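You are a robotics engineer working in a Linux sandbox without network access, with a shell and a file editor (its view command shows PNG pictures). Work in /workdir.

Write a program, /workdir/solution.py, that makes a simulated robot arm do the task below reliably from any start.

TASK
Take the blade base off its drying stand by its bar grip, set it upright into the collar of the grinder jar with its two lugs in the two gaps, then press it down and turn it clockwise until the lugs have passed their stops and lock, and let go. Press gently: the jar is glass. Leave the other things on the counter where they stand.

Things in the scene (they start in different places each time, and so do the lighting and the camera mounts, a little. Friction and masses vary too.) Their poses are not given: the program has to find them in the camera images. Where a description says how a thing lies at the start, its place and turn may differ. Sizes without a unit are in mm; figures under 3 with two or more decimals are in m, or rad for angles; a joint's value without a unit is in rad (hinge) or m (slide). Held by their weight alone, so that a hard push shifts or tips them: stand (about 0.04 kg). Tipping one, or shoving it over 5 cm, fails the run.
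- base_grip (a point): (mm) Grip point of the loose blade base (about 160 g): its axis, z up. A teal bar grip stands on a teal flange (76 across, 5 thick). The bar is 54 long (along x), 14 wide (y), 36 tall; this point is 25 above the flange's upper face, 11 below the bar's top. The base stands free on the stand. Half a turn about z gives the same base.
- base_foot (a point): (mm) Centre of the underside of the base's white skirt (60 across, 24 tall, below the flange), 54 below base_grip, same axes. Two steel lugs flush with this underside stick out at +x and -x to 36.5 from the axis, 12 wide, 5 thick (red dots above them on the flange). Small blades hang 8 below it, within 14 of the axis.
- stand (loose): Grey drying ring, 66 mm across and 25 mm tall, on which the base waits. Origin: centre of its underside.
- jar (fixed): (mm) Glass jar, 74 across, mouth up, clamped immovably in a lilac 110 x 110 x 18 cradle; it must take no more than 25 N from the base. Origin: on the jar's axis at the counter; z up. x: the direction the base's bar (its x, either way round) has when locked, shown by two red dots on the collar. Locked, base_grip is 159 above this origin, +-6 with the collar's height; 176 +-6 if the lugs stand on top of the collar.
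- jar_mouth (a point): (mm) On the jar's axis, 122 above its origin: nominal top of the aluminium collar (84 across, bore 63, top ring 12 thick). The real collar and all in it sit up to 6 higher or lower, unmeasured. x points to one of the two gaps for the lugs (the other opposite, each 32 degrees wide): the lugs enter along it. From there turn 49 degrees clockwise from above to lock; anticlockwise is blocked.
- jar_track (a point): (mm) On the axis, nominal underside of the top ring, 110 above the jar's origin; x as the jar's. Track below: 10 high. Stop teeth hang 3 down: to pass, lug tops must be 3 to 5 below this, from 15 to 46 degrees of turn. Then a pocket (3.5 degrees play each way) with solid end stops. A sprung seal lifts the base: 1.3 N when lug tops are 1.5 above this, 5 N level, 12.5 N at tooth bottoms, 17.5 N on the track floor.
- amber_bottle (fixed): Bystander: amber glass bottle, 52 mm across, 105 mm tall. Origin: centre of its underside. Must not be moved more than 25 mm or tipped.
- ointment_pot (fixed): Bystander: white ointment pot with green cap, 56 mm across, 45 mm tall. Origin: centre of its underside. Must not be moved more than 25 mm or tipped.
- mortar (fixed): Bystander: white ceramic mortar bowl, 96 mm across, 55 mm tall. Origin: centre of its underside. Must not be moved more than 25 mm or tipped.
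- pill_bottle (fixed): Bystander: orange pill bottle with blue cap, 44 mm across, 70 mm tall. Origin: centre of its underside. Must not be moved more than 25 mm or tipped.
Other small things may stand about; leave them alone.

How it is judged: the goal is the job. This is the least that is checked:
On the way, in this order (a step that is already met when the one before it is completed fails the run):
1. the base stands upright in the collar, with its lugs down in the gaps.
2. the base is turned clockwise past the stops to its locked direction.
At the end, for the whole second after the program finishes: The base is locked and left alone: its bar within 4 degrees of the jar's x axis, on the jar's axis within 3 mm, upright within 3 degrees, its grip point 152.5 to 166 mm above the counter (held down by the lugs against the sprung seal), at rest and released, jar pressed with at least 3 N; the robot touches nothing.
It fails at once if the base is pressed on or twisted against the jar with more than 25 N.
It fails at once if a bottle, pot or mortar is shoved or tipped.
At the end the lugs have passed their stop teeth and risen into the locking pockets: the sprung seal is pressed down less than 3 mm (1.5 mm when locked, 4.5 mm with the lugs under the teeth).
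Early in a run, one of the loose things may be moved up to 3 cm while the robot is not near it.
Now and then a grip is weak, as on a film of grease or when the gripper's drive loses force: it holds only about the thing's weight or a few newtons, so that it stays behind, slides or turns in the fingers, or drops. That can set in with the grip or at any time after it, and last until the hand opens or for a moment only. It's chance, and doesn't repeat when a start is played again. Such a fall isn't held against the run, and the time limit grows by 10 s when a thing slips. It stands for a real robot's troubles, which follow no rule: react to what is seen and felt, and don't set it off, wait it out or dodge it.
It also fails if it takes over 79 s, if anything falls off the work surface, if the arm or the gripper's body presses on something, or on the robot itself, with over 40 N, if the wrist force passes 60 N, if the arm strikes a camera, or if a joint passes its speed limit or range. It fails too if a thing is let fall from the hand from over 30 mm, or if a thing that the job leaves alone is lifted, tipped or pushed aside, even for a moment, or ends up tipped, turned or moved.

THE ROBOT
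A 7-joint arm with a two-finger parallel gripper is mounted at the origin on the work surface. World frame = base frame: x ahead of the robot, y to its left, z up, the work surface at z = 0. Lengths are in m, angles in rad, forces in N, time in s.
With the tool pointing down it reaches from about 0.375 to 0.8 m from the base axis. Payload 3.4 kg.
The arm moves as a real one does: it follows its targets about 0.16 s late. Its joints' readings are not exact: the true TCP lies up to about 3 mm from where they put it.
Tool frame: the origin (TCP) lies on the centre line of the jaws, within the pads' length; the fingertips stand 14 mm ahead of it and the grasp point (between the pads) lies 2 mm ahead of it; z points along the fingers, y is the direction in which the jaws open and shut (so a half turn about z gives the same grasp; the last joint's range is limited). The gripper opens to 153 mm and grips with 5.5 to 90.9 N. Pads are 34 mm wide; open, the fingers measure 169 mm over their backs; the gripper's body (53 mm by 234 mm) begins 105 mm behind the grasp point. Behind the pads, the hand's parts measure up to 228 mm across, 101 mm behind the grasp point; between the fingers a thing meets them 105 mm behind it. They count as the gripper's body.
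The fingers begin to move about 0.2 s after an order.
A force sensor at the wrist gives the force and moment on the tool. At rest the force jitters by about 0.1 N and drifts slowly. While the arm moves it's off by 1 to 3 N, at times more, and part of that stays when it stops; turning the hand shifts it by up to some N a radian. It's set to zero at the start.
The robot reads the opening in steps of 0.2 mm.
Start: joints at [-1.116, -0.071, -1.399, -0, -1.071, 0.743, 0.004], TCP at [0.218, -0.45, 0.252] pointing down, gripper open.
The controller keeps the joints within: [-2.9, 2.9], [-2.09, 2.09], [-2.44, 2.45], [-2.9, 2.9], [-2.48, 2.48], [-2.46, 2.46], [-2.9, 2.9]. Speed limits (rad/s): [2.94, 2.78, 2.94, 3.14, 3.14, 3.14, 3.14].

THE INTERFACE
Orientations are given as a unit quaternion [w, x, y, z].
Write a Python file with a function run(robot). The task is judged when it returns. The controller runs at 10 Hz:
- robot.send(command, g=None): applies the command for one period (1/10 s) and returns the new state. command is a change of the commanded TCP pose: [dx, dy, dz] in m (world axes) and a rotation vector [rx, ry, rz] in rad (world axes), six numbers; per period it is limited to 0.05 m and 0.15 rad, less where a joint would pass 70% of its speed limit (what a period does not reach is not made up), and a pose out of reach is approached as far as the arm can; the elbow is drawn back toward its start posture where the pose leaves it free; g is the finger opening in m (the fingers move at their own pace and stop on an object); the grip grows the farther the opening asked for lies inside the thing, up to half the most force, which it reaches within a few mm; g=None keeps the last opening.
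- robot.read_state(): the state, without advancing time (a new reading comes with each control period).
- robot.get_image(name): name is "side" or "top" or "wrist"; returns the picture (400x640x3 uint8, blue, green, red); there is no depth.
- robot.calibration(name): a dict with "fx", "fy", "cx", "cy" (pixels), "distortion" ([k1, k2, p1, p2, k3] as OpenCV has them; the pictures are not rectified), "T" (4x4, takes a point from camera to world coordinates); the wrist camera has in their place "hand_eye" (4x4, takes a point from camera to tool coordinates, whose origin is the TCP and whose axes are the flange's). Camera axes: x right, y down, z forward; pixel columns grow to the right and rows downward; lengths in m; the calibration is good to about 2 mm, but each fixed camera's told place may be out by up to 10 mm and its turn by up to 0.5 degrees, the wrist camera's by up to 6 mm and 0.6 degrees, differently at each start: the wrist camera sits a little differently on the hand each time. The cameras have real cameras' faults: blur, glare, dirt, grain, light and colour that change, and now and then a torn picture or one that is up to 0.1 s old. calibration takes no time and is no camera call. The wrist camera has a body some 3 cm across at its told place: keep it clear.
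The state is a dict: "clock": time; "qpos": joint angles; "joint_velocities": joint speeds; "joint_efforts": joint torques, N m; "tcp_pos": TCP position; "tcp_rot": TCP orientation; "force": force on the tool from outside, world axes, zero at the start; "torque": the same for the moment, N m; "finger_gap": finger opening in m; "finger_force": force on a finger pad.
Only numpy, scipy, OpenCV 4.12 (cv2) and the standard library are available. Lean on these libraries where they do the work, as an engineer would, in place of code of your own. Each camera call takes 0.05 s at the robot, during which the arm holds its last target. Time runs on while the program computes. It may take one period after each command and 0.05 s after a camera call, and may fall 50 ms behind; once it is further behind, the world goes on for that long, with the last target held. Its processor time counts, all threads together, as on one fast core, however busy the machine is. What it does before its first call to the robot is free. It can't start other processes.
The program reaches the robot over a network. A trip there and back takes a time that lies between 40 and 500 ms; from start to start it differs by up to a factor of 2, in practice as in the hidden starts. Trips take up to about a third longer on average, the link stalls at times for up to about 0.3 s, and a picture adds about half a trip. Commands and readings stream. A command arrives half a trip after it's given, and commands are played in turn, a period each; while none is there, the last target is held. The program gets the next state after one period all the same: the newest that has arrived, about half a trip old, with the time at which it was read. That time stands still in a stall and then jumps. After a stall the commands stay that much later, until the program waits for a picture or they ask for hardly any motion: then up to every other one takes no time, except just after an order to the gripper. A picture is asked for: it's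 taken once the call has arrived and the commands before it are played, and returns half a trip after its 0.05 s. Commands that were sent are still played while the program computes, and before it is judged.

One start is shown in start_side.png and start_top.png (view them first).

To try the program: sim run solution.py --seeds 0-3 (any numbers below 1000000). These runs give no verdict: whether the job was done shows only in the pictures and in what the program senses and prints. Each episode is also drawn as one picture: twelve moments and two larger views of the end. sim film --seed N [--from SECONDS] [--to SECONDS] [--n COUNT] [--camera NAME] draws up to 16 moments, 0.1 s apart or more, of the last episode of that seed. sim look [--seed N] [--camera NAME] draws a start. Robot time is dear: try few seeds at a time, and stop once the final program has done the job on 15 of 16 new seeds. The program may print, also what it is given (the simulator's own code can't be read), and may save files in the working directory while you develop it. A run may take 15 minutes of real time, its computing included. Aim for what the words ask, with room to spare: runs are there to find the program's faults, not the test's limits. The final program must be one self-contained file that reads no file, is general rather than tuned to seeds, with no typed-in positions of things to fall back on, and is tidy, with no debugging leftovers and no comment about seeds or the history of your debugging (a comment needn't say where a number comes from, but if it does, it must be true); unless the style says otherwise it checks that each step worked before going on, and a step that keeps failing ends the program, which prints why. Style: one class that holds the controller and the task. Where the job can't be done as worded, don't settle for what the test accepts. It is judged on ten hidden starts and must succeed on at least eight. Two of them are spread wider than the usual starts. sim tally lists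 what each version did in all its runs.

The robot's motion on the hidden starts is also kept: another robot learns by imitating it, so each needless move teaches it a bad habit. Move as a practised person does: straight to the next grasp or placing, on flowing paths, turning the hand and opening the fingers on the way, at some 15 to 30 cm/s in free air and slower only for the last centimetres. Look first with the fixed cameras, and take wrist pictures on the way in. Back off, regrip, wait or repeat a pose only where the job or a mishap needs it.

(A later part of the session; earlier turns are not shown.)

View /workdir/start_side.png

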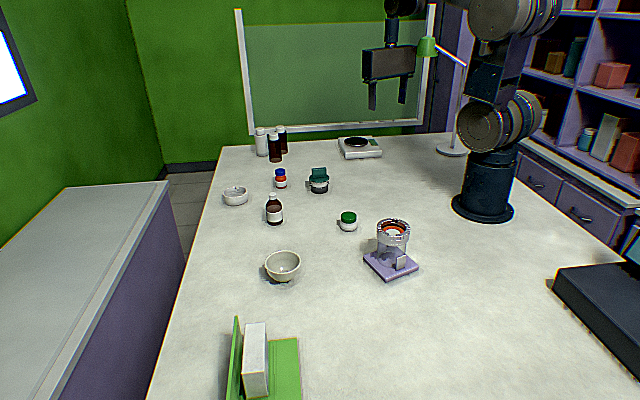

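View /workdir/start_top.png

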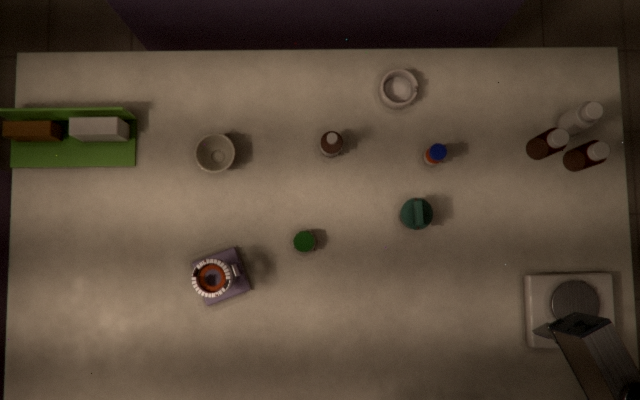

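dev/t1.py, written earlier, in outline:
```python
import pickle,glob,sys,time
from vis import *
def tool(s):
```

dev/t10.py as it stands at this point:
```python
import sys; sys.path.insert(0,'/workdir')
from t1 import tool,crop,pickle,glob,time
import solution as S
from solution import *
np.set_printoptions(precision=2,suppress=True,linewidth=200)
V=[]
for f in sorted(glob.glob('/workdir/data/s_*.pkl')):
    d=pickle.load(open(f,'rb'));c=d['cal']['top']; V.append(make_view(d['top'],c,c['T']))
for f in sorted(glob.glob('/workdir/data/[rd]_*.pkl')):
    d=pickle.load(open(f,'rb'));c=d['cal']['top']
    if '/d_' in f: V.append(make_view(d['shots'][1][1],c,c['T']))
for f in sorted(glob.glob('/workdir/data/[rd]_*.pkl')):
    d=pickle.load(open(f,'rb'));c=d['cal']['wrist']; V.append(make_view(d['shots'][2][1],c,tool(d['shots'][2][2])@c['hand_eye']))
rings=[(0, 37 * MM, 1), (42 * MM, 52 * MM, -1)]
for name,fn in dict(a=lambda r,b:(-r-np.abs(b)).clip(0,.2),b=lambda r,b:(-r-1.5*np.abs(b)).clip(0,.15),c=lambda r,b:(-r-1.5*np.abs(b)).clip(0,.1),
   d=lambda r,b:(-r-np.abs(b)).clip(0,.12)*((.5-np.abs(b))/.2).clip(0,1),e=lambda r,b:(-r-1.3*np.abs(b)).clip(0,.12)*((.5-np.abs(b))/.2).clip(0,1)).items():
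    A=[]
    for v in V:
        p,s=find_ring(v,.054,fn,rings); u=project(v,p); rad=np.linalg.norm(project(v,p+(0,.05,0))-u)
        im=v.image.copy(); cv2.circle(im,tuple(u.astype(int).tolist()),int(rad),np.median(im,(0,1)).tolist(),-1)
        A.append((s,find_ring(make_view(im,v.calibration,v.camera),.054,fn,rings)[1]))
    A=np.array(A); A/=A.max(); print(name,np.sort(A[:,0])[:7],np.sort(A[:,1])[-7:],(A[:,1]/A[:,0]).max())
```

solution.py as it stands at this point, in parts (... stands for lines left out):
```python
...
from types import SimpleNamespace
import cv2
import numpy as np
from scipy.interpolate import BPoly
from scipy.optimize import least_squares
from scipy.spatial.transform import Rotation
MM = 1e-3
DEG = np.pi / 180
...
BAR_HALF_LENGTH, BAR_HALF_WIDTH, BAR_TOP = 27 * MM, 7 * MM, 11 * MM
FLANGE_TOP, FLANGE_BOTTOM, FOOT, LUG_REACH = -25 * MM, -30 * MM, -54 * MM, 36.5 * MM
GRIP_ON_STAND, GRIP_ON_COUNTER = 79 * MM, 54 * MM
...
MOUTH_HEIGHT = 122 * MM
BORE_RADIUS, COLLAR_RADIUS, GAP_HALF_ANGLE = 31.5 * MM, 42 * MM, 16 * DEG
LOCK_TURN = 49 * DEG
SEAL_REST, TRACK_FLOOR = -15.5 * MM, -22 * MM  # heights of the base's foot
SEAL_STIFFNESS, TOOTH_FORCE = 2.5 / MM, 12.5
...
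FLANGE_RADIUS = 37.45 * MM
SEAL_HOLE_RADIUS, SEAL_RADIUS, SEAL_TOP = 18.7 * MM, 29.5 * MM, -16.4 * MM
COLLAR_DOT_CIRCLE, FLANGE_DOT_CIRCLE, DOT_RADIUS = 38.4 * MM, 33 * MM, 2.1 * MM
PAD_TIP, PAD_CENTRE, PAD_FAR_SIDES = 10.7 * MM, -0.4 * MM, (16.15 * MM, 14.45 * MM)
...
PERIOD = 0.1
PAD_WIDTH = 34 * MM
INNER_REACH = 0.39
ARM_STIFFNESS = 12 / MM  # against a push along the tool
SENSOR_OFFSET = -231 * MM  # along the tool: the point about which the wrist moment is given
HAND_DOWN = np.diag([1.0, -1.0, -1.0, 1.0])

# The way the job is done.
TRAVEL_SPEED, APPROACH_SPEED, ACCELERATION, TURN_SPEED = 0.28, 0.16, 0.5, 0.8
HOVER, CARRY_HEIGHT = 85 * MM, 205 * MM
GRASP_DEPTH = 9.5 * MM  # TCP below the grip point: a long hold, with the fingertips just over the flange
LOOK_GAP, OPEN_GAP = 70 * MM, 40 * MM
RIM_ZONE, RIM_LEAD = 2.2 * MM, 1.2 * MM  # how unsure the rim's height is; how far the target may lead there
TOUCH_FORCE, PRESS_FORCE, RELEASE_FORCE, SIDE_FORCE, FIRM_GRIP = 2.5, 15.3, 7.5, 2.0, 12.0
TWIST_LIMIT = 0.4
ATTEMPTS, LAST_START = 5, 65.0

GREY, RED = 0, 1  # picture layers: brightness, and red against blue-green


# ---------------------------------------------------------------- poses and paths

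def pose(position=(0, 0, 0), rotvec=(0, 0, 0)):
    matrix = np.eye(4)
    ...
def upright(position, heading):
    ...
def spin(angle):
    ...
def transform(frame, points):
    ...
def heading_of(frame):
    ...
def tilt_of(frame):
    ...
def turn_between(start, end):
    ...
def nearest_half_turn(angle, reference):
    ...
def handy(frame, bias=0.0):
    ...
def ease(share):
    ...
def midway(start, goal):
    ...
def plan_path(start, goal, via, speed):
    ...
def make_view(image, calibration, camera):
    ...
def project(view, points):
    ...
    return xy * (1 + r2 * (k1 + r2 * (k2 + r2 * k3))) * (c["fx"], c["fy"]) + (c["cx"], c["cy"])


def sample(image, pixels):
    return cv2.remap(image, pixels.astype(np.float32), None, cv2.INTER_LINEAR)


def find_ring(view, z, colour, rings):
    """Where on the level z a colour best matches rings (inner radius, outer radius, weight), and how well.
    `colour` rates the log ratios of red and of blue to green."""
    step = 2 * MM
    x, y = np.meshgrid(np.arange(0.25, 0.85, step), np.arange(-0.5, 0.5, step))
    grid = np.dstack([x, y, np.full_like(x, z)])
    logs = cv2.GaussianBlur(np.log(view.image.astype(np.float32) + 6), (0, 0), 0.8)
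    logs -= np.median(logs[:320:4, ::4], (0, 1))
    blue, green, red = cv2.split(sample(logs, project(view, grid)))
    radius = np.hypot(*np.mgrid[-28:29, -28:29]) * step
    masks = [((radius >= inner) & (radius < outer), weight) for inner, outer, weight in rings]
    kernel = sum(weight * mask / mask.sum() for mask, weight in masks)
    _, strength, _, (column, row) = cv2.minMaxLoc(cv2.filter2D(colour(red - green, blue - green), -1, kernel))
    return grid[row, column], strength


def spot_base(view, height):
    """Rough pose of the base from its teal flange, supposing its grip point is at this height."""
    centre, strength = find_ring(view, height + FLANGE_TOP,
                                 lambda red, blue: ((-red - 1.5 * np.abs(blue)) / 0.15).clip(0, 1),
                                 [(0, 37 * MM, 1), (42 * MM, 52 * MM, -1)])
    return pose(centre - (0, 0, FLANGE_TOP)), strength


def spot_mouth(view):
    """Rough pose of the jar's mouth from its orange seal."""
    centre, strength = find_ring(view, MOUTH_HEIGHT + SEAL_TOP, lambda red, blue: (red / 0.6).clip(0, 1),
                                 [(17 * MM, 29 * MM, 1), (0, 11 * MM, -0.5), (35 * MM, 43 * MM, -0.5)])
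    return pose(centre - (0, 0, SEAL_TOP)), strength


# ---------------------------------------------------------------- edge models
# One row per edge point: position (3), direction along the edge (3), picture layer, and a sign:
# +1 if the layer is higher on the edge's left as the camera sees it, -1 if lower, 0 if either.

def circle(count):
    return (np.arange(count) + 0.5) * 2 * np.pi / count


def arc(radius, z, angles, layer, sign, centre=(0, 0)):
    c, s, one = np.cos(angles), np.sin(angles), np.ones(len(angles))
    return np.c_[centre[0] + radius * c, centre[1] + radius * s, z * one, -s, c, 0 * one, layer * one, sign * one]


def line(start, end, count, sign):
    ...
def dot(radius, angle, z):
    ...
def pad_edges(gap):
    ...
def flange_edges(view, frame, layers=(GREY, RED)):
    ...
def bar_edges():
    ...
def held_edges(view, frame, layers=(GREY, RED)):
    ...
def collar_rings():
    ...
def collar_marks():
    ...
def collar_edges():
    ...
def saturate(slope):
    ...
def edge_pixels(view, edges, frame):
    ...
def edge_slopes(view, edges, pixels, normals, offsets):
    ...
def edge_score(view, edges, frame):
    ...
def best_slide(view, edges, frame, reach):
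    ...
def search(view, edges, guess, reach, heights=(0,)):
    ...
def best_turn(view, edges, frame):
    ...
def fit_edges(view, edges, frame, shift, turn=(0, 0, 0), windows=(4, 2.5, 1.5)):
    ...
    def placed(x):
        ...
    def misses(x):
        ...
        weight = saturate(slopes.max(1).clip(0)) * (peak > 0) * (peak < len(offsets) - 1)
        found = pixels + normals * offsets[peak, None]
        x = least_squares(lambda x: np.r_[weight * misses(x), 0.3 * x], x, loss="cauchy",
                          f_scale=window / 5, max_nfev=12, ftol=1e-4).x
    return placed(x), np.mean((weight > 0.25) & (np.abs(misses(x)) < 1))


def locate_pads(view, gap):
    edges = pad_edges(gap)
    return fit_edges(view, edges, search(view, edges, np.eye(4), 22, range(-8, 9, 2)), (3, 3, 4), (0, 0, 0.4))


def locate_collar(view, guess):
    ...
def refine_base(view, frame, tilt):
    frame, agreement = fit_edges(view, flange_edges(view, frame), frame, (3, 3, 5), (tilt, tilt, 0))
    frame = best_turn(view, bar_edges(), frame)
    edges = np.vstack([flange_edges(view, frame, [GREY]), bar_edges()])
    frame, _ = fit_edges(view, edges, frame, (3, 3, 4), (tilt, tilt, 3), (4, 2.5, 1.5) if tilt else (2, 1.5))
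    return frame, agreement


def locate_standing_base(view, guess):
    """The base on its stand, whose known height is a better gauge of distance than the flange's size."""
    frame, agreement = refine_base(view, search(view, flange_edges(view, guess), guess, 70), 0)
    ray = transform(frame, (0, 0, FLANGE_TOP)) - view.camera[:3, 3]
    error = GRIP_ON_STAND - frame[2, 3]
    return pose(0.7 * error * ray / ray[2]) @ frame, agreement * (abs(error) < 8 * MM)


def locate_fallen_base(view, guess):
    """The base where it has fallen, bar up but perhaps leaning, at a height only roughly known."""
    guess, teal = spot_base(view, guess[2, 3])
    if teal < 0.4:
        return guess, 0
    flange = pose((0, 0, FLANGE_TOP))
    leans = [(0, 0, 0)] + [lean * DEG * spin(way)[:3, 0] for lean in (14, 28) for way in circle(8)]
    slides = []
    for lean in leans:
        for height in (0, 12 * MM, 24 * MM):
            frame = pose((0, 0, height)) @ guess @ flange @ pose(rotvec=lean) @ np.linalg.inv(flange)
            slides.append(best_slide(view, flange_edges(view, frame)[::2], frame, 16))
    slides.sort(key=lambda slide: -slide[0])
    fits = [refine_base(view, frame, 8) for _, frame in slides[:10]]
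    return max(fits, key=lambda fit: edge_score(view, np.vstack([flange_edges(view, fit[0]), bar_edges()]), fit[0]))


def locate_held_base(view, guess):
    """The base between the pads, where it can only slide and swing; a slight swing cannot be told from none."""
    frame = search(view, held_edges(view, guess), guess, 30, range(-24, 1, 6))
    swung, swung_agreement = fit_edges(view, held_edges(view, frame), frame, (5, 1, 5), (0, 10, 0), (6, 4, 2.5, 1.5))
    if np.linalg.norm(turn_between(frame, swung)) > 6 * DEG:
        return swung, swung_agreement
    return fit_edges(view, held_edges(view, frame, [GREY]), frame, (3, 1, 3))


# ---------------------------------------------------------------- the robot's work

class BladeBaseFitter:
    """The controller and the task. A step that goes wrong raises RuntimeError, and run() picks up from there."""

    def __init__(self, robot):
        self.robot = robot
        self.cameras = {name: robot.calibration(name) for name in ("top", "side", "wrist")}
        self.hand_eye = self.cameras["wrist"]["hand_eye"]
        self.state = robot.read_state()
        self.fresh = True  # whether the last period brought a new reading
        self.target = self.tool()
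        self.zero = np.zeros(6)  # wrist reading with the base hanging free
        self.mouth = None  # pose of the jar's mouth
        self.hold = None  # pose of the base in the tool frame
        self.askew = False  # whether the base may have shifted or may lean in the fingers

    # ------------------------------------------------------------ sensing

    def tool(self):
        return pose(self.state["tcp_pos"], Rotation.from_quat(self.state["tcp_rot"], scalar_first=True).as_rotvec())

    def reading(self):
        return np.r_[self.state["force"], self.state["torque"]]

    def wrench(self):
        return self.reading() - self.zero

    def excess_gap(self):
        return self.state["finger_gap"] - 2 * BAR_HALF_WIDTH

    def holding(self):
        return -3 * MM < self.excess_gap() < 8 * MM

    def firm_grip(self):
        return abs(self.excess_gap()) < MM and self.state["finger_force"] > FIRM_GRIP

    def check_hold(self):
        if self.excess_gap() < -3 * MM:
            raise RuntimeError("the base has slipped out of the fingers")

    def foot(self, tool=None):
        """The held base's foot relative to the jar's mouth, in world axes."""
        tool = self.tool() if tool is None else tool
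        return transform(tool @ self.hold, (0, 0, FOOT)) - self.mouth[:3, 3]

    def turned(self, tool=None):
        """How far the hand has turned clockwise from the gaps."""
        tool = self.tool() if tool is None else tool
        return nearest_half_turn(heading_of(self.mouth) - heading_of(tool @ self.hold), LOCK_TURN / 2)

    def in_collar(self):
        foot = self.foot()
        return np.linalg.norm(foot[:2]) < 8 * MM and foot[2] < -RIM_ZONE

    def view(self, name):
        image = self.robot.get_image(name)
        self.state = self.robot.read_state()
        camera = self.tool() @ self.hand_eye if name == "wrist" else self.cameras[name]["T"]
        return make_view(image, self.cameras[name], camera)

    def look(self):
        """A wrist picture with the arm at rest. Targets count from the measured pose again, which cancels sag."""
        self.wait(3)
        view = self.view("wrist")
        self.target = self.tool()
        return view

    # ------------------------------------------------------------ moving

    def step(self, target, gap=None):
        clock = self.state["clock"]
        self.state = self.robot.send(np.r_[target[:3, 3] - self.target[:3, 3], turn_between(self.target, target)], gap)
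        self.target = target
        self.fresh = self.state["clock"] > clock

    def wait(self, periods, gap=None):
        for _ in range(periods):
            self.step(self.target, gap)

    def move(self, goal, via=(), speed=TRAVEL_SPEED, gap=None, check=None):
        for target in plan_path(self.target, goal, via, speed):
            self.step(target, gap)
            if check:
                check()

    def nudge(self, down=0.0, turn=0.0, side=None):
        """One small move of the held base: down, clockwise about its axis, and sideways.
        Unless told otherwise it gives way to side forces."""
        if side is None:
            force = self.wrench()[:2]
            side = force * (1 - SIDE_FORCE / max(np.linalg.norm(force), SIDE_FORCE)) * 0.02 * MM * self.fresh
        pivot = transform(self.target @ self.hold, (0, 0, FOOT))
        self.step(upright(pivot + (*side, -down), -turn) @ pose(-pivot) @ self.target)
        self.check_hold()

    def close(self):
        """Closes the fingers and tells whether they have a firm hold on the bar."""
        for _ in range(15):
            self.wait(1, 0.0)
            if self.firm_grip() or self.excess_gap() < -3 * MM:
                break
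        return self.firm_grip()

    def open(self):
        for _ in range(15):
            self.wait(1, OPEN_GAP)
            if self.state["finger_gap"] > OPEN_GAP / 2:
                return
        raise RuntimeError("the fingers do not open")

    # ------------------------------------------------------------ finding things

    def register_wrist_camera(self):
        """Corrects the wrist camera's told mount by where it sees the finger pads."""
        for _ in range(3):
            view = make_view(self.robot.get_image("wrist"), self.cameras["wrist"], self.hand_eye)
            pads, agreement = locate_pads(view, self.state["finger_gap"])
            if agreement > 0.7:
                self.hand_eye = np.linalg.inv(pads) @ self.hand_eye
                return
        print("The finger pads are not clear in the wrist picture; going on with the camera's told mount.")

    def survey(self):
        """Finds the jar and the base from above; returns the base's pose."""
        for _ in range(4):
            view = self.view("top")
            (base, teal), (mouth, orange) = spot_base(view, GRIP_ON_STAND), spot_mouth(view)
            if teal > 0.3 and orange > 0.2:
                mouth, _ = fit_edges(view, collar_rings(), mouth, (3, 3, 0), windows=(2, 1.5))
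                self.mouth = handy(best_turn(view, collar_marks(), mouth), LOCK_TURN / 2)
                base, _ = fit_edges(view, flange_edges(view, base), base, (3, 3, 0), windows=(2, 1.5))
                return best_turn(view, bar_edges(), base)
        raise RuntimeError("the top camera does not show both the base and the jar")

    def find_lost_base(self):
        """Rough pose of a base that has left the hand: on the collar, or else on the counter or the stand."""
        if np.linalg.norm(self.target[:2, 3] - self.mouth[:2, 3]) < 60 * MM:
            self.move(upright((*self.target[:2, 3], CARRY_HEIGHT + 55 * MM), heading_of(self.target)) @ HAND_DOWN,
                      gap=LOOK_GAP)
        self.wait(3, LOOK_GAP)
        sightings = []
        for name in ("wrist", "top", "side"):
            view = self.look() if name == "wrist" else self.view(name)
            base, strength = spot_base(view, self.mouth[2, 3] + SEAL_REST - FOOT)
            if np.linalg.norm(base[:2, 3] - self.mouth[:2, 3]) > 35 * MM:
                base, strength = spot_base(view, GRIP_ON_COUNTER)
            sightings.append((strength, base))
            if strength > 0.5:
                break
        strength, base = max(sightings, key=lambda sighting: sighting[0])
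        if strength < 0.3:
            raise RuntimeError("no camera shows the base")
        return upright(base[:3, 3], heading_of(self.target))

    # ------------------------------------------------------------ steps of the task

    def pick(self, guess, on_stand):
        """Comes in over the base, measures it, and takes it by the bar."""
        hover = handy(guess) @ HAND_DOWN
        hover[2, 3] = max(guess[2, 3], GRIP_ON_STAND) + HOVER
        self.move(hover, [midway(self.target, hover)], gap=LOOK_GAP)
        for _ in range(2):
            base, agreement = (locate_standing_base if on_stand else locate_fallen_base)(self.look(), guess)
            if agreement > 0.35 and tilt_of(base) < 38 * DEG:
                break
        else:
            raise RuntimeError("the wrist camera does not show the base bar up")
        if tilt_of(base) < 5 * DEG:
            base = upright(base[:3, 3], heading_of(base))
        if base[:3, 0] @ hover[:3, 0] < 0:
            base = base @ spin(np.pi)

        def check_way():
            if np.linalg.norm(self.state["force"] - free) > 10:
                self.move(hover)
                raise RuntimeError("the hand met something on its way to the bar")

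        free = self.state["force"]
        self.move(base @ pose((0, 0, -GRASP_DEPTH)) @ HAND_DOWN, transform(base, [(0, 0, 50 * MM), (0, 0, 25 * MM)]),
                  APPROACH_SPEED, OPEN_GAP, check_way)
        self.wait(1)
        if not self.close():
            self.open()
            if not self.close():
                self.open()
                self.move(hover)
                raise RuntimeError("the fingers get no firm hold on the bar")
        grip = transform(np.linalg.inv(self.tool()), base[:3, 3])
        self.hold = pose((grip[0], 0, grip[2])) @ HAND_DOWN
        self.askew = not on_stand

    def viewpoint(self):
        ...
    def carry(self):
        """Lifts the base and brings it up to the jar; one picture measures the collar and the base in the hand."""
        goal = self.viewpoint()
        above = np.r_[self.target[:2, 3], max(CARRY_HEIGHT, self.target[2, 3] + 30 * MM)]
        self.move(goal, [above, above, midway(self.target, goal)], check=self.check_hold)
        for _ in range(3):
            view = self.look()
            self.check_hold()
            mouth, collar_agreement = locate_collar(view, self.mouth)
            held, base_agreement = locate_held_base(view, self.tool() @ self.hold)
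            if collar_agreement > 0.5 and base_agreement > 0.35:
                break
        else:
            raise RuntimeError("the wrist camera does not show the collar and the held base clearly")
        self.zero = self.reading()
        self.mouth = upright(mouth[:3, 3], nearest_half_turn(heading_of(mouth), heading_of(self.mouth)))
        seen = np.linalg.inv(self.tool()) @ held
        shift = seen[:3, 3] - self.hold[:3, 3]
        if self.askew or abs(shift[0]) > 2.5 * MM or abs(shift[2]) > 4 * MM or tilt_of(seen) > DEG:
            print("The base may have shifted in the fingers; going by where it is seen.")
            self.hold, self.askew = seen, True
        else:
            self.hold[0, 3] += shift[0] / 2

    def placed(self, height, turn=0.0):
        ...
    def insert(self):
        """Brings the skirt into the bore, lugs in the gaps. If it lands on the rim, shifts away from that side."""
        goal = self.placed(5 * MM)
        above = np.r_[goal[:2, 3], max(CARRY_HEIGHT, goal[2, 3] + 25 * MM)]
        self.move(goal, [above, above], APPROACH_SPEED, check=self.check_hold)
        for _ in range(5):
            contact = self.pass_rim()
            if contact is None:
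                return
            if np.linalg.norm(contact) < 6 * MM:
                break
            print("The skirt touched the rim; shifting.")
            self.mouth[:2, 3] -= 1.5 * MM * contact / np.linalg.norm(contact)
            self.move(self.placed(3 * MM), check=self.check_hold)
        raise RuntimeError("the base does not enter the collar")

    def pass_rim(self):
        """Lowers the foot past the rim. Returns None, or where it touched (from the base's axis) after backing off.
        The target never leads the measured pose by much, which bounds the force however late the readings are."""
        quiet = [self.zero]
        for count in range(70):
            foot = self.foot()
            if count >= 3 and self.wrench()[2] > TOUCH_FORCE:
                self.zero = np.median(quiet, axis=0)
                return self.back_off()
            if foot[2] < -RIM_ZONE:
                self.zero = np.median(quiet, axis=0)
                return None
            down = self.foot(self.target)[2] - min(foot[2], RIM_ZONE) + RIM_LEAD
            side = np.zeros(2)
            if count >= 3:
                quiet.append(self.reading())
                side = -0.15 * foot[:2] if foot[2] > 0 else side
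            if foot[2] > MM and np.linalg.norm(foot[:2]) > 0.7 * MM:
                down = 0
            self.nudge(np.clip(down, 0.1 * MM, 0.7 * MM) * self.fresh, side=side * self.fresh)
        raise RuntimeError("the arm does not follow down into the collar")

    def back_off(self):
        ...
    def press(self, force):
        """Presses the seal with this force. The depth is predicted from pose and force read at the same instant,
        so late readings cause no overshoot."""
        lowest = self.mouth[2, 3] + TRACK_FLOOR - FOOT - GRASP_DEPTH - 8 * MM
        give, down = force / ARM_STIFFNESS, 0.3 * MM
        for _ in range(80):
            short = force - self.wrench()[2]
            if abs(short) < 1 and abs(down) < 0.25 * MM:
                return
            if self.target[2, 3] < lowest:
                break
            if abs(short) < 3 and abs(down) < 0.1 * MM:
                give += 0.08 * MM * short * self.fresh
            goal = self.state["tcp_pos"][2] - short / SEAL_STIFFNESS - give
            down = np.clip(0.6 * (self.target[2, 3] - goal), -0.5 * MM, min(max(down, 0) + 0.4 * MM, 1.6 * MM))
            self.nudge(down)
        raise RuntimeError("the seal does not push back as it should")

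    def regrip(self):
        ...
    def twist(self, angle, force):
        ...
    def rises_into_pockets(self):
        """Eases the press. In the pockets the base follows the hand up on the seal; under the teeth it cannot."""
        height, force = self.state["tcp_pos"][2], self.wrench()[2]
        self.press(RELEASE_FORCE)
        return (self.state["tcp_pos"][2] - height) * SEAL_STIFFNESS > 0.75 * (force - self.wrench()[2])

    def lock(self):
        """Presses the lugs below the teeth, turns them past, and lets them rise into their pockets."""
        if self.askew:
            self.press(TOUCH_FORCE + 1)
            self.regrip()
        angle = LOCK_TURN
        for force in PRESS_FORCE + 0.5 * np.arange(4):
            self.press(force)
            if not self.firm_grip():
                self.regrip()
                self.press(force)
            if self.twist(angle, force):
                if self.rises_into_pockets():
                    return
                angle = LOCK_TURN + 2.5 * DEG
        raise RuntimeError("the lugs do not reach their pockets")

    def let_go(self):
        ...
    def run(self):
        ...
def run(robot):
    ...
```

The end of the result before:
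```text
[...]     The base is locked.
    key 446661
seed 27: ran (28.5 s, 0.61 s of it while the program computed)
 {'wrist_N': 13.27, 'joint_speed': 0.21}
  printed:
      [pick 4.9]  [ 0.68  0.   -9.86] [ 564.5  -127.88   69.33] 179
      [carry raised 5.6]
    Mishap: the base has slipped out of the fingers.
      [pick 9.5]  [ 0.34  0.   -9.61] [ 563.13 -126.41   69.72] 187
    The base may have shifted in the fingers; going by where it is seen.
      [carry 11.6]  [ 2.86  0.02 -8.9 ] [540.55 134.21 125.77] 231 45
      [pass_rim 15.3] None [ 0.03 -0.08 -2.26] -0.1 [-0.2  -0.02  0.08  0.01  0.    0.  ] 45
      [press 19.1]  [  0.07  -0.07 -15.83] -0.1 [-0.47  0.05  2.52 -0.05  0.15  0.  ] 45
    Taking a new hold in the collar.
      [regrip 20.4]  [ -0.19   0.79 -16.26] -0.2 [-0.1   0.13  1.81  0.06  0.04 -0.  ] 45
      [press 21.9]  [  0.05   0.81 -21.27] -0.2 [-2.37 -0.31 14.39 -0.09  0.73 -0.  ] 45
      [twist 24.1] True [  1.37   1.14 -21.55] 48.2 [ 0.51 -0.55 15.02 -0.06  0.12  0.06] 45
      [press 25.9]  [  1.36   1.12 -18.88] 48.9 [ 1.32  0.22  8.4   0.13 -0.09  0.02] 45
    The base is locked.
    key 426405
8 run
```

```bash
cd /workdir/dev; cat > t11.py <<'E'
import sys; sys.path.insert(0,'/workdir')
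from t1 import tool,crop,pickle,glob,time
from solution import *
np.set_printoptions(precision=2,suppress=True,linewidth=200)
d=pickle.load(open('/workdir/data/r_435849.pkl','rb'));c=d['cal']['top']
for i in (1,2,5): v=make_view(d['shots'][i][1],c,c['T']); (b,t),(m,o)=spot_base(v,.079),spot_mouth(v); print(b[:2,3],t,m[:2,3],o)
u=project(v,b[:3,3]).astype(int); print(v.image[u[1]-2:u[1]+2,u[0]-12:u[0]-9].reshape(-1,3),np.median(v.image,(0,1)))
cv2.imwrite('/workdir/pics/m.png',cv2.resize(v.image,None,fx=2,fy=2))
d=pickle.load(open('/workdir/data/r_426405.pkl','rb'))
for c,g,s in d['log'][36:56]: print(round(s['clock'],2),g,s['tcp_pos']/MM,s['force'],round(s['finger_gap']/MM,1),round(s['finger_force'],1))
d=pickle.load(open('/workdir/data/r_419900.pkl','rb'))
for c,g,s in d['log'][66:]: print(round(s['clock'],2),g,c[:3]/MM,s['tcp_pos']/MM,s['force'],round(s['finger_gap']/MM,1))
E
python3 t11.py
```

View /workdir/pics/m.png

```text
[ 0.6  -0.04] 0.23295322060585022 [0.57 0.24] 0.8454660773277283
[ 0.6  -0.04] 0.23978666961193085 [0.57 0.24] 0.8450214862823486
[ 0.6  -0.04] 0.24357245862483978 [0.57 0.24] 0.8480327725410461
[[36 50 48]
 [35 49 47]
 [30 44 44]
 [37 52 49]
 [31 46 44]
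 [24 37 40]
 [32 47 44]
 [29 42 42]
 [23 35 40]
 [31 46 44]
 [29 42 43]
 [18 29 35]] [57. 73. 87.]
4.4 None [ 563.12 -127.57   74.13] [ 0.04  1.28 -0.68] 39.9 0.0
4.5 0.0 [ 563.   -127.54   69.58] [-0.49  1.11 -0.56] 39.9 0.0
4.6 0.0 [ 564.07 -127.79   69.3 ] [-0.02  1.18 -0.04] 39.9 0.0
4.69 0.0 [ 564.38 -127.86   69.32] [-0.25  1.01 -0.02] 39.9 0.0
4.79 0.0 [ 564.46 -127.87   69.32] [-0.26  1.06  0.11] 29.5 0.0
4.9 0.0 [ 564.5  -127.88   69.33] [-0.3   1.13  0.7 ] 13.9 45.4
4.99 None [ 564.51 -127.88   69.32] [-0.38  1.07  0.41] 13.9 45.4
5.1 None [ 564.52 -127.89   69.33] [-0.44  0.75  0.43] 13.9 17.3
5.2 None [ 564.54 -127.88   69.41] [-0.33  0.94 -1.31] 13.9 14.0
5.3 None [ 563.88 -127.69   71.2 ] [ 0.07  1.19 -2.11] 13.9 14.0
5.39 None [ 562.91 -127.44   77.49] [-0.19  0.92 -2.07] 13.9 14.0
5.5 None [ 562.78 -127.32   92.42] [-0.56  0.09 -3.3 ] 13.9 14.0
5.59 None [ 563.04 -126.99  111.35] [-0.34  0.05 -0.78] 5.0 0.0
5.7 0.07 [ 563.86 -125.31  139.26] [-0.13 -0.15 -0.14] 0.4 0.0
5.79 0.07 [ 564.57 -120.39  163.97] [-1.41  0.43  1.03] 0.4 0.0
5.89 0.07 [ 566.91 -115.23  182.3 ] [0.04 1.3  3.07] 0.4 0.0
6.0 None [ 564.83 -113.18  184.74] [-0.38  1.64  0.4 ] 12.6 0.0
6.09 None [ 562.   -112.62  182.07] [-1.09  1.32 -0.26] 31.7 0.0
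6.2 None [ 560.99 -112.42  180.76] [-0.36  1.06  0.06] 55.6 0.0
6.58 0.07 [ 562.06 -112.64  182.29] [-0.65  1.4   0.01] 70.1 0.0
7.58 None [-2.21 13.98 -0.06] [438.55  41.47 203.95] [ 0.38 -0.72 -1.86] 13.9
7.68 None [-2.21 13.98 -0.31] [437.27  50.87 203.85] [ 0.62 -0.44 -2.22] 13.9
7.78 None [-2.2  13.95 -0.98] [435.28  64.1  204.01] [-0.2  -0.21 -1.7 ] 13.9
7.88 None [-2.14 13.55 -3.25] [433.14  77.22 204.02] [-0.05 -0.39 -1.48] 13.9
7.98 None [ -1.33   8.46 -10.57] [430.42  92.43 203.71] [ 0.04  0.31 -1.26] 13.9
8.08 None [ -0.18   1.13 -12.34] [428.82 106.09 201.68] [ 0.46  0.22 -0.48] 13.9
8.18 None [-0.01  0.04 -6.42] [427.99 116.74 194.8 ] [ 0.09  1.09 -0.87] 13.9
8.28 None [-0.    0.   -0.93] [426.16 120.89 182.92] [ 0.58  0.68 -1.21] 13.9
8.38 None [ 0.   0.  -0.7] [424.06 120.79 173.04] [ 0.16 -0.13 -2.95] 13.9
8.48 None [ 0.   0.  -0.1] [423.79 120.69 168.49] [-0.31 -0.   -2.27] 13.9
8.57 None [ 0.   0.  -0.1] [425.39 121.08 168.7 ] [ 0.48  0.35 -1.56] 13.9
8.68 None [ 0.14 -0.12 -0.1 ] [426.18 121.3  169.  ] [ 0.1  -0.04 -1.47] 13.9
8.78 None [ 0.01 -0.16 -0.1 ] [426.36 121.35 169.02] [ 0.02  0.09 -1.49] 13.9
8.88 None [-0.02 -0.16 -0.1 ] [426.51 121.39 169.04] [ 0.14  0.05 -1.63] 13.9
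8.97 None [-0.05 -0.17 -0.1 ] [426.59 121.33 168.97] [ 0.12 -0.01 -1.64] 13.9
9.07 None [-0.06 -0.16 -0.1 ] [426.39 121.17 168.6 ] [ 0.31 -0.02 -1.61] 13.9
9.18 None [-0.03 -0.14 -0.1 ] [426.13 120.9  168.17] [ 0.16 -0.05 -1.66] 13.9
9.28 None [ 0.02 -0.09 -0.7 ] [426.03 120.68 168.01] [ 0.08  0.12 -1.68] 13.9
9.38 None [ 0.03 -0.06 -0.7 ] [426.04 120.54 167.98] [ 0.25  0.12 -1.56] 13.9
9.47 None [ 0.03 -0.04 -0.7 ] [426.15 120.44 167.69] [ 0.23  0.18 -1.58] 13.9
9.58 None [ 0.01 -0.03 -0.4 ] [426.12 120.33 167.  ] [ 0.06  0.16 -1.64] 13.9
9.68 None [ 0.02 -0.01 -0.1 ] [426.08 120.27 166.38] [ 0.04  0.1  -1.6 ] 13.9
9.78 None [ 0.02  0.   -0.62] [426.07 120.23 165.84] [ 0.16  0.06 -1.77] 13.9
9.88 None [ 0.02  0.01 -0.53] [426.14 120.22 165.63] [ 0.13 -0.12 -1.55] 13.9
9.98 None [ 0.01  0.01 -0.21] [426.32 120.27 165.39] [ 0.11  0.07 -1.4 ] 13.9
10.08 None [-0.02 -0.   -0.25] [426.29 120.25 164.82] [ 0.08  0.14 -1.58] 13.9
10.18 None [ 0.    0.   -0.57] [426.16 120.21 164.24] [ 0.03 -0.01 -1.66] 13.9
10.28 None [ 0.    0.   -0.58] [426.16 120.22 163.89] [ 0.05  0.27 -1.56] 13.9
10.38 None [ 0.    0.   -0.35] [426.24 120.24 163.51] [ 0.17  0.03 -1.58] 13.9
10.48 None [ 0.    0.   -0.38] [426.2  120.23 162.96] [-0.08  0.07 -1.59] 13.9
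10.58 None [ 0.    0.   -0.56] [426.12 120.2  162.42] [-0.05 -0.01 -1.69] 13.9
10.68 None [ 0.   0.  -0.7] [426.13 120.21 162.06] [ 0.03  0.17 -1.75] 13.9
10.78 None [ 0.   0.  -1.1] [426.21 120.23 161.61] [ 0.12  0.2  -1.46] 13.9
10.88 None [ 0.   0.  -1.5] [426.23 120.24 160.98] [-0.09  0.16 -1.28] 13.9
10.97 None [ 0.   0.  -1.6] [426.24 120.24 160.14] [ 0.15  0.04 -1.52] 13.9
11.07 None [ 0.   0.  -1.6] [426.23 120.24 158.84] [ 0.11 -0.   -1.69] 13.9
11.18 None [ 0.   0.  -1.6] [426.15 120.21 157.26] [ 0.07  0.07 -1.53] 13.9
11.28 None [ 0.   0.  -1.6] [426.09 120.2  155.49] [ 0.09  0.18 -1.72] 13.9
11.38 None [ 0.   0.  -1.6] [426.1  120.2  153.91] [ 0.48  0.15 -1.31] 13.9
11.48 None [ 0.   0.  -1.6] [426.15 120.17 152.36] [ 0.21 -0.12 -1.53] 13.9
11.58 None [ 0.   0.  -1.6] [426.17 120.18 150.78] [ 0.07 -0.01 -1.47] 13.9
11.68 None [ 0.   0.  -1.6] [426.17 120.18 149.19] [ 0.3   0.19 -1.41] 13.9
11.78 None [ 0.   0.  -1.6] [426.17 120.18 147.69] [-0.63  0.36  2.18] 13.9
11.88 None [ 0.    0.   -1.36] [426.18 120.18 146.41] [-1.49  0.03  5.32] 13.9
11.97 None [ 0.    0.   -0.56] [426.18 120.18 145.18] [-1.88 -0.05  8.3 ] 13.9
12.08 None [ 0.    0.   -0.24] [426.18 120.18 143.88] [-2.49 -0.3  11.14] 13.9
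12.18 None [-0.01 -0.   -0.19] [426.19 120.19 143.2 ] [-2.76 -0.27 12.64] 13.9
12.28 None [-0.02 -0.   -0.13] [426.19 120.18 142.86] [-3.06 -0.31 13.41] 13.9
12.38 None [-0.02 -0.01 -0.01] [426.19 120.19 142.68] [-3.27 -0.52 13.75] 13.9
12.48 None [-0.01 -0.02  0.  ] [426.19 120.18 142.55] [-3.33 -0.58 14.2 ] 13.9
12.58 None [-0.01 -0.02  0.02] [426.27 120.2  142.48] [-2.92 -0.9  14.4 ] 13.9
12.68 None [ 0.   -0.03  0.03] [426.51 120.25 142.49] [-2.29 -0.64 14.32] 13.9
12.78 None [ 0.02 -0.03  0.02] [426.79 120.31 142.52] [-1.2  -0.66 14.31] 13.9
12.88 None [ 0.03 -0.04  0.02] [427.06 120.35 142.54] [-0.89 -0.72 14.55] 13.9
12.98 None [ 0.04 -0.04  0.03] [427.28 120.36 142.56] [-0.56 -0.38 13.95] 13.9
13.08 None [ 0.03 -0.05  0.01] [427.45 120.35 142.58] [-0.57 -0.29 14.39] 13.9
13.18 None [ 0.03 -0.05  0.03] [427.56 120.32 142.59] [-0.01 -0.02 14.  ] 13.9
13.28 None [ 0.03 -0.05  0.01] [427.61 120.28 142.59] [ 0.29 -0.12 14.1 ] 13.9
13.38 None [ 0.03 -0.06  0.02] [427.67 120.23 142.6 ] [-0.14 -0.41 14.31] 13.9
13.47 None [ 0.02 -0.06  0.02] [427.7  120.18 142.6 ] [-0.02 -0.21 14.25] 13.9
13.58 None [ 0.02 -0.06  0.02] [427.75 120.12 142.61] [-0.16 -0.65 14.06] 13.9
13.68 None [ 0.01 -0.05  0.01] [427.78 120.06 142.61] [-0.08 -0.41 14.1 ] 13.9
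13.78 None [ 0.01 -0.05  0.02] [427.8  120.   142.61] [-0.01 -0.51 14.17] 13.9
13.88 None [ 0.01 -0.04  0.02] [427.82 119.95 142.61] [-0.35 -0.03 13.82] 13.9
13.98 None [ 0.   -0.04  0.  ] [427.84 119.9  142.61] [-0.29 -0.68 13.72] 13.9
14.08 None [ 0.   -0.03  0.  ] [427.84 119.86 142.61] [-0.47 -0.54 14.05] 13.9
14.18 None [ 0.   -0.02  0.01] [427.85 119.82 142.61] [-0.59 -0.61 13.72] 13.9
14.28 None [ 0.   -0.01  0.  ] [427.85 119.79 142.61] [-0.17 -0.31 14.23] 13.9
14.38 None [0.   0.   0.02] [427.86 119.77 142.61] [-0.46 -0.5  14.29] 13.9
14.47 None [0.  0.  0.5] [427.86 119.76 142.61] [-0.85 -0.58 14.26] 13.9
14.58 None [0.  0.  0.5] [427.86 119.76 142.61] [-0.86 -0.49 14.15] 13.9
14.68 None [0.  0.  0.5] [427.86 119.76 142.61] [-1.   -0.67 14.18] 13.9
14.78 None [0.  0.  0.5] [427.85 119.75 142.66] [-0.56 -0.55 13.59] 13.9
14.88 None [0.  0.  0.5] [427.86 119.75 143.01] [-0.84 -0.45 12.56] 13.9
14.98 None [0.   0.   0.39] [427.86 119.75 143.44] [-0.76 -0.44 11.74] 13.9
15.08 None [0.   0.   0.22] [427.86 119.75 143.83] [-0.56 -0.4  10.46] 13.9
15.18 None [0.   0.   0.01] [427.86 119.76 144.17] [-0.39 -0.57  9.85] 13.9
15.28 None [0.   0.   0.07] [427.86 119.75 144.39] [-0.28 -0.43  9.36] 13.9
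15.38 None [0.   0.   0.04] [427.86 119.76 144.5 ] [-0.21 -0.31  9.06] 13.9
15.48 None [0.   0.   0.01] [427.86 119.75 144.53] [-0.11 -0.3   9.06] 13.9
15.58 None [0.   0.   0.02] [427.86 119.76 144.57] [-0.19 -0.39  9.01] 13.9
15.68 None [0.   0.   0.02] [427.86 119.75 144.59] [-0.15 -0.29  8.9 ] 13.9
15.78 None [0.   0.   0.14] [427.86 119.75 144.6 ] [-0.16 -0.31  8.93] 13.9
15.88 None [0.   0.   0.07] [427.86 119.76 144.62] [-0.31 -0.38  8.78] 13.9
15.97 None [0.   0.   0.14] [427.86 119.76 144.68] [-0.13 -0.42  8.52] 13.9
16.08 None [0.   0.   0.03] [427.86 119.75 144.77] [-0.16 -0.33  8.41] 13.9
16.18 None [0.   0.   0.16] [427.86 119.75 144.86] [ 0.01 -0.22  8.23] 13.9
16.28 None [0.   0.   0.07] [427.86 119.75 144.92] [-0.03 -0.31  7.92] 13.9
16.38 None [0.   0.   0.09] [427.86 119.75 145.  ] [ 0.02 -0.23  7.75] 13.9
16.48 None [0.   0.   0.13] [427.86 119.75 145.08] [ 0.13 -0.32  7.58] 13.9
16.58 None [0.   0.   0.06] [427.86 119.75 145.16] [ 0.07 -0.19  7.24] 13.9
16.68 None [0.   0.   0.05] [427.86 119.75 145.25] [ 0.14 -0.14  7.07] 13.9
16.77 None [0.   0.   0.09] [427.86 119.75 145.32] [ 0.15 -0.25  7.02] 13.9
16.88 None [0.   0.   0.12] [427.86 119.75 145.37] [ 0.14 -0.36  6.93] 13.9
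16.98 None [0.   0.   0.06] [427.85 119.75 145.43] [ 0.26 -0.21  6.62] 13.9
17.08 0.04 [0. 0. 0.] [427.86 119.75 145.51] [ 0.3  -0.21  6.46] 13.9
17.18 0.04 [0. 0. 0.] [427.85 119.75 145.58] [ 0.37 -0.27  6.39] 13.9
17.28 0.04 [0. 0. 0.] [427.85 119.75 145.59] [ 0.54 -0.52  2.42] 14.1
17.38 0.04 [0. 0. 0.] [427.25 119.59 145.49] [-0.03  0.05  0.24] 29.3
17.48 None [0.   0.   0.96] [426.84 119.47 145.46] [ 0.01  0.14 -0.05] 38.6
17.57 None [ 0.   -0.    6.79] [426.6  119.41 145.55] [ 0.18 -0.05  0.18] 39.7
17.68 None [ 0.    0.   13.76] [425.9  119.21 146.11] [ 0.26  0.01 -0.62] 39.9
17.78 None [ 0.    0.   16.97] [424.97 118.94 150.13] [ 0.4  -0.39 -1.4 ] 39.9
17.88 None [-0.    0.   13.76] [425.03 118.96 160.74] [-0.14  0.25 -0.91] 39.9
17.98 None [0.   0.   6.79] [426.49 119.37 176.9 ] [ 0.18  0.35 -0.48] 39.9
18.07 None [-0.    0.    0.96] [428.17 119.85 191.9 ] [0.47 0.17 1.21] 39.9
```

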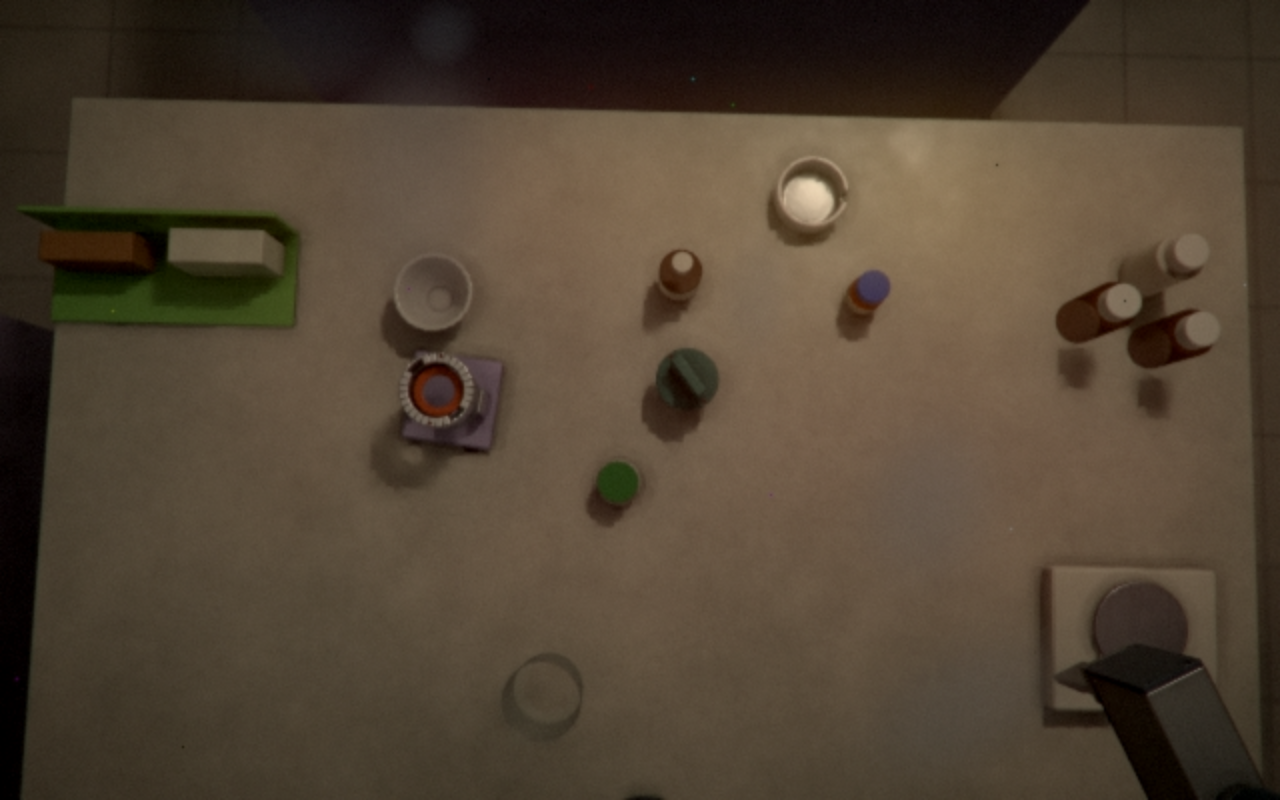

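```bash
cd /workdir; python3 - <<'E'
s=open('solution.py').read()
def rep(a,b):
    global s
    assert s.count(a)==1,(s.count(a),a); s=s.replace(a,b)
a=s.index("def find_ring"); b=s.index("# ---------------------------------------------------------------- edge models")
s=s[:a]+'''def find_rings(view, z, colour, rings, count):
    """The places on the level z where a colour best matches rings (inner radius, outer radius, weight), each with
    its strength. `colour` rates the log ratios of red and of blue to green, relative to the surroundings."""
    step = 2 * MM
    x, y = np.meshgrid(np.arange(0.25, 0.85, step), np.arange(-0.5, 0.5, step))
    grid = np.dstack([x, y, np.full_like(x, z)])
    around = cv2.medianBlur(cv2.resize(view.image, None, fx=1 / 8, fy=1 / 8, interpolation=cv2.INTER_AREA), 25)
    around = cv2.resize(around.astype(np.float32), view.image.shape[1::-1])
    logs = cv2.GaussianBlur(np.log((view.image.astype(np.float32) + 6) / (around + 6)), (0, 0), 0.8)
    blue, green, red = cv2.split(sample(logs, project(view, grid)))
    radius = np.hypot(*np.mgrid[-28:29, -28:29]) * step
    masks = [((radius >= inner) & (radius < outer), weight) for inner, outer, weight in rings]
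    kernel = sum(weight * mask / mask.sum() for mask, weight in masks)
    match = cv2.filter2D(colour(red - green, blue - green), -1, kernel)
    for _ in range(count):
        _, strength, _, (column, row) = cv2.minMaxLoc(match)
        cv2.circle(match, (column, row), 25, 0, -1)
        yield grid[row, column], strength


'''+s[b:]
rep('''def locate_pads(''','''def spot_base(view, height):
    """Rough pose of the base, supposing its grip point is at this height, and a score for it:
    the teal patch whose colour and outline are most like the flange's."""
    sightings = []
    for centre, teal in find_rings(view, height + FLANGE_TOP,
                                   lambda red, blue: ((-red - 1.3 * np.abs(blue)) / 0.15).clip(0, 1),
                                   [(0, 37 * MM, 1), (42 * MM, 52 * MM, -1)], 3):
        frame = pose(centre - (0, 0, FLANGE_TOP))
        outline, frame = best_slide(view, flange_edges(view, frame), frame, 6)
        sightings.append((frame, np.sqrt(max(teal, 0) * max(outline, 0))))
    return max(sightings, key=lambda sighting: sighting[1])


def spot_mouth(view):
    """Rough pose of the jar's mouth, and a score for it: the orange ring most like the seal in its collar."""
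    sightings = []
    for centre, orange in find_rings(view, MOUTH_HEIGHT + SEAL_TOP, lambda red, blue: (red / 0.6).clip(0, 1),
                                     [(17 * MM, 29 * MM, 1), (0, 11 * MM, -0.5), (35 * MM, 43 * MM, -0.5)], 3):
        outline, frame = best_slide(view, collar_rings(), pose(centre - (0, 0, SEAL_TOP)), 3)
        sightings.append((frame, np.sqrt(max(orange, 0) * max(outline, 0))))
    return max(sightings, key=lambda sighting: sighting[1])


def locate_pads(''')
rep('''def locate_standing_base(view, guess):
    """The base on its stand, whose known height is a better gauge of distance than the flange's size."""''','''def locate_standing_base(view, guess):
    """The base upright at the height of the guess, which is a better gauge of distance than the flange's size."""''')
rep("error = GRIP_ON_STAND - frame[2, 3]","error = guess[2, 3] - frame[2, 3]")
rep('''    guess, teal = spot_base(view, guess[2, 3])
    if teal < 0.4:''','''    guess, score = spot_base(view, guess[2, 3])
    if score < SIGHTED:''')
rep('''    return max(fits, key=lambda fit: edge_score(view, np.vstack([flange_edges(view, fit[0]), bar_edges()]), fit[0]))
''','''    frame, agreement = max(fits, key=lambda fit: edge_score(
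        view, np.vstack([flange_edges(view, fit[0]), bar_edges()]), fit[0]))
    for height in (GRIP_ON_STAND, GRIP_ON_COUNTER):
        if tilt_of(frame) < 5 * DEG and abs(frame[2, 3] - height) < 5 * MM:
            return locate_standing_base(view, pose((*frame[:2, 3], height)))
    return frame, agreement
''')
rep("GREY, RED = 0, 1 ","SIGHTED = 0.2  # least score of a part spotted in a picture\nGREY, RED = 0, 1 ")
rep('''            (base, teal), (mouth, orange) = spot_base(view, GRIP_ON_STAND), spot_mouth(view)
            if teal > 0.3 and orange > 0.2:''','''            (base, base_score), (mouth, mouth_score) = spot_base(view, GRIP_ON_STAND), spot_mouth(view)
            if min(base_score, mouth_score) > SIGHTED:''')
rep("if strength > 0.5:","if strength > 2 * SIGHTED:"); rep("if strength < 0.3:","if strength < SIGHTED:")
a=s.index("    def find_lost_base"); b=s.index("    # ------------------------------------------------------------ steps of")
s=s[:a]+s[a:b].replace("strength","score")+s[b:]
rep('''        if tilt_of(base) < 5 * DEG:
            base = upright(base[:3, 3], heading_of(base))
''','')
rep("self.askew = not on_stand","self.askew = tilt_of(base) > 0.1 * DEG")
rep('''        goal = self.viewpoint()
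''','''        def check_grip():
            self.check_hold()
            barely_lifted = np.linalg.norm(self.target[:3, 3] - grasp[:3, 3]) < 22 * MM
            if barely_lifted and self.state["finger_force"] < 0.8 * squeeze and grasp[2, 3] < MOUTH_HEIGHT:
                self.move(grasp)
                self.open()
                self.close()
                raise RuntimeError("the grip weakened on lifting, so the base was set down and gripped anew")

        grasp, squeeze, goal = self.target, self.state["finger_force"], self.viewpoint()
''')
rep("midway(self.target, goal)], check=self.check_hold)","midway(self.target, goal)], check=check_grip)")
rep("self.move(goal, [above, above], APPROACH_SPEED","self.move(goal, [above], APPROACH_SPEED")
rep('''            if abs(short) < 3 and abs(down) < 0.1 * MM:
                give += 0.08 * MM * short * self.fresh''','''            if abs(short) < 4 and abs(down) < 0.15 * MM:
                give += 0.08 * MM * short * self.fresh''')
rep("self.press(TOUCH_FORCE + 1)","self.press(REST_FORCE)")
rep("TOUCH_FORCE, PRESS_FORCE, RELEASE_FORCE, SIDE_FORCE, FIRM_GRIP = 2.5, 15.3, 7.5, 2.0, 12.0\nTWIST_LIMIT = 0.4","TOUCH_FORCE, REST_FORCE, PRESS_FORCE = 2.5, 5.0, 15.3\nSIDE_FORCE, TWIST_LIMIT, FIRM_GRIP = 2.0, 0.4, 12.0")
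rep('''        self.press(RELEASE_FORCE)
''','''        for _ in range(8):
            if self.wrench()[2] > REST_FORCE + 2:
                self.nudge(-0.58 * MM)
        self.wait(1)
''')
rep("side = -0.15 * foot[:2] if foot[2] > 0 else side","side = -0.2 * foot[:2] if foot[2] > 0 else side")
rep("np.linalg.norm(foot[:2]) > 0.7 * MM","np.linalg.norm(foot[:2]) > 0.9 * MM")
open('solution.py','w').write(s)
E
cd dev; cat > t10.py <<'E'
import sys; sys.path.insert(0,'/workdir')
from t1 import tool,crop,pickle,glob,time
from solution import *
np.set_printoptions(precision=2,suppress=True,linewidth=200)
V=[];W=[];L=[]
for f in sorted(glob.glob('/workdir/data/[rds]_*.pkl')):
    d=pickle.load(open(f,'rb'));c=d['cal']['top']; V.append(make_view(d['top'] if 'top' in d else [s for s in d['shots'] if s[0]=='top'][0][1],c,c['T']))
    if 'shots' in d and d['shots'][2][0]=='wrist': c=d['cal']['wrist']; W.append(make_view(d['shots'][2][1],c,tool(d['shots'][2][2])@c['hand_eye']))
    if '/d_' in f: sh=d['shots']; L.append([make_view(sh[3][1],c,tool(sh[3][2])@c['hand_eye']),make_view(sh[4][1],d['cal']['top'],d['cal']['top']['T']),make_view(sh[5][1],d['cal']['side'],d['cal']['side']['T'])])
for name,VV,fn in (('topbase',V,lambda v:spot_base(v,.079)),('wristbase',W,lambda v:spot_base(v,.079)),('mouth',V,spot_mouth)):
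    A=[]
    for v in VV:
        t=time.process_time(); p,s=fn(v); t=time.process_time()-t; p=p[:3,3]-(0,0,.02); u=project(v,p); rad=np.linalg.norm(project(v,p+(0,.05,0))-u)
        m=np.zeros(v.image.shape[:2],np.uint8); cv2.circle(m,tuple(u.astype(int).tolist()),int(rad),255,-1)
        A.append((s,fn(make_view(cv2.inpaint(v.image,m,3,cv2.INPAINT_TELEA),v.calibration,v.camera))[1]))
    A=np.array(A); print(name,np.sort(A[:,0])[:7],np.sort(A[:,1])[-7:],(A[:,1]/A[:,0]).max(),t)
for l in L: print([np.r_[r[0][:2,3],r[1]] for r in (spot_base(v,.054) for v in l)])
E
python3 t10.py
```

```text
topbase [0.4  0.51 0.51 0.57 0.58 0.61 0.62] [0.22 0.22 0.25 0.33 0.33 0.34 0.36] 0.4982854050669749 0.027652209999999844
wristbase [0.53 0.53 0.54 0.58 0.61 0.62 0.69] [0.18 0.19 0.22 0.22 0.24 0.34 0.38] 0.5238446628165773 0.027771331999999482
mouth [0.49 0.49 0.55 0.55 0.7  0.71 0.73] [0.31 0.31 0.31 0.32 0.32 0.33 0.33] 0.5793872871632397 0.02519499000000014
[array([ 0.53, -0.04,  0.24]), array([0.48, 0.04, 0.33]), array([0.58, 0.02, 0.42])]
[array([0.56, 0.13, 0.62]), array([0.56, 0.13, 0.35]), array([0.57, 0.13, 0.64])]
[array([ 0.44, -0.14,  0.44]), array([ 0.47, -0.29,  0.16]), array([ 0.44, -0.17,  0.59])]
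[array([0.5 , 0.03, 0.69]), array([0.51, 0.02, 0.41]), array([0.5 , 0.06, 0.53])]
[array([0.58, 0.11, 0.21]), array([0.41, 0.24, 0.13]), array([0.53, 0.11, 0.37])]
[array([ 0.4 , -0.04,  0.2 ]), array([ 0.36, -0.18,  0.2 ]), array([ 0.57, -0.28,  0.63])]
[array([ 0.43, -0.02,  0.69]), array([ 0.43, -0.01,  0.76]), array([ 0.42, -0.02,  0.69])]
[array([ 0.38, -0.05,  0.24]), array([ 0.38, -0.04,  0.33]), array([ 0.39, -0.  ,  0.51])]
```

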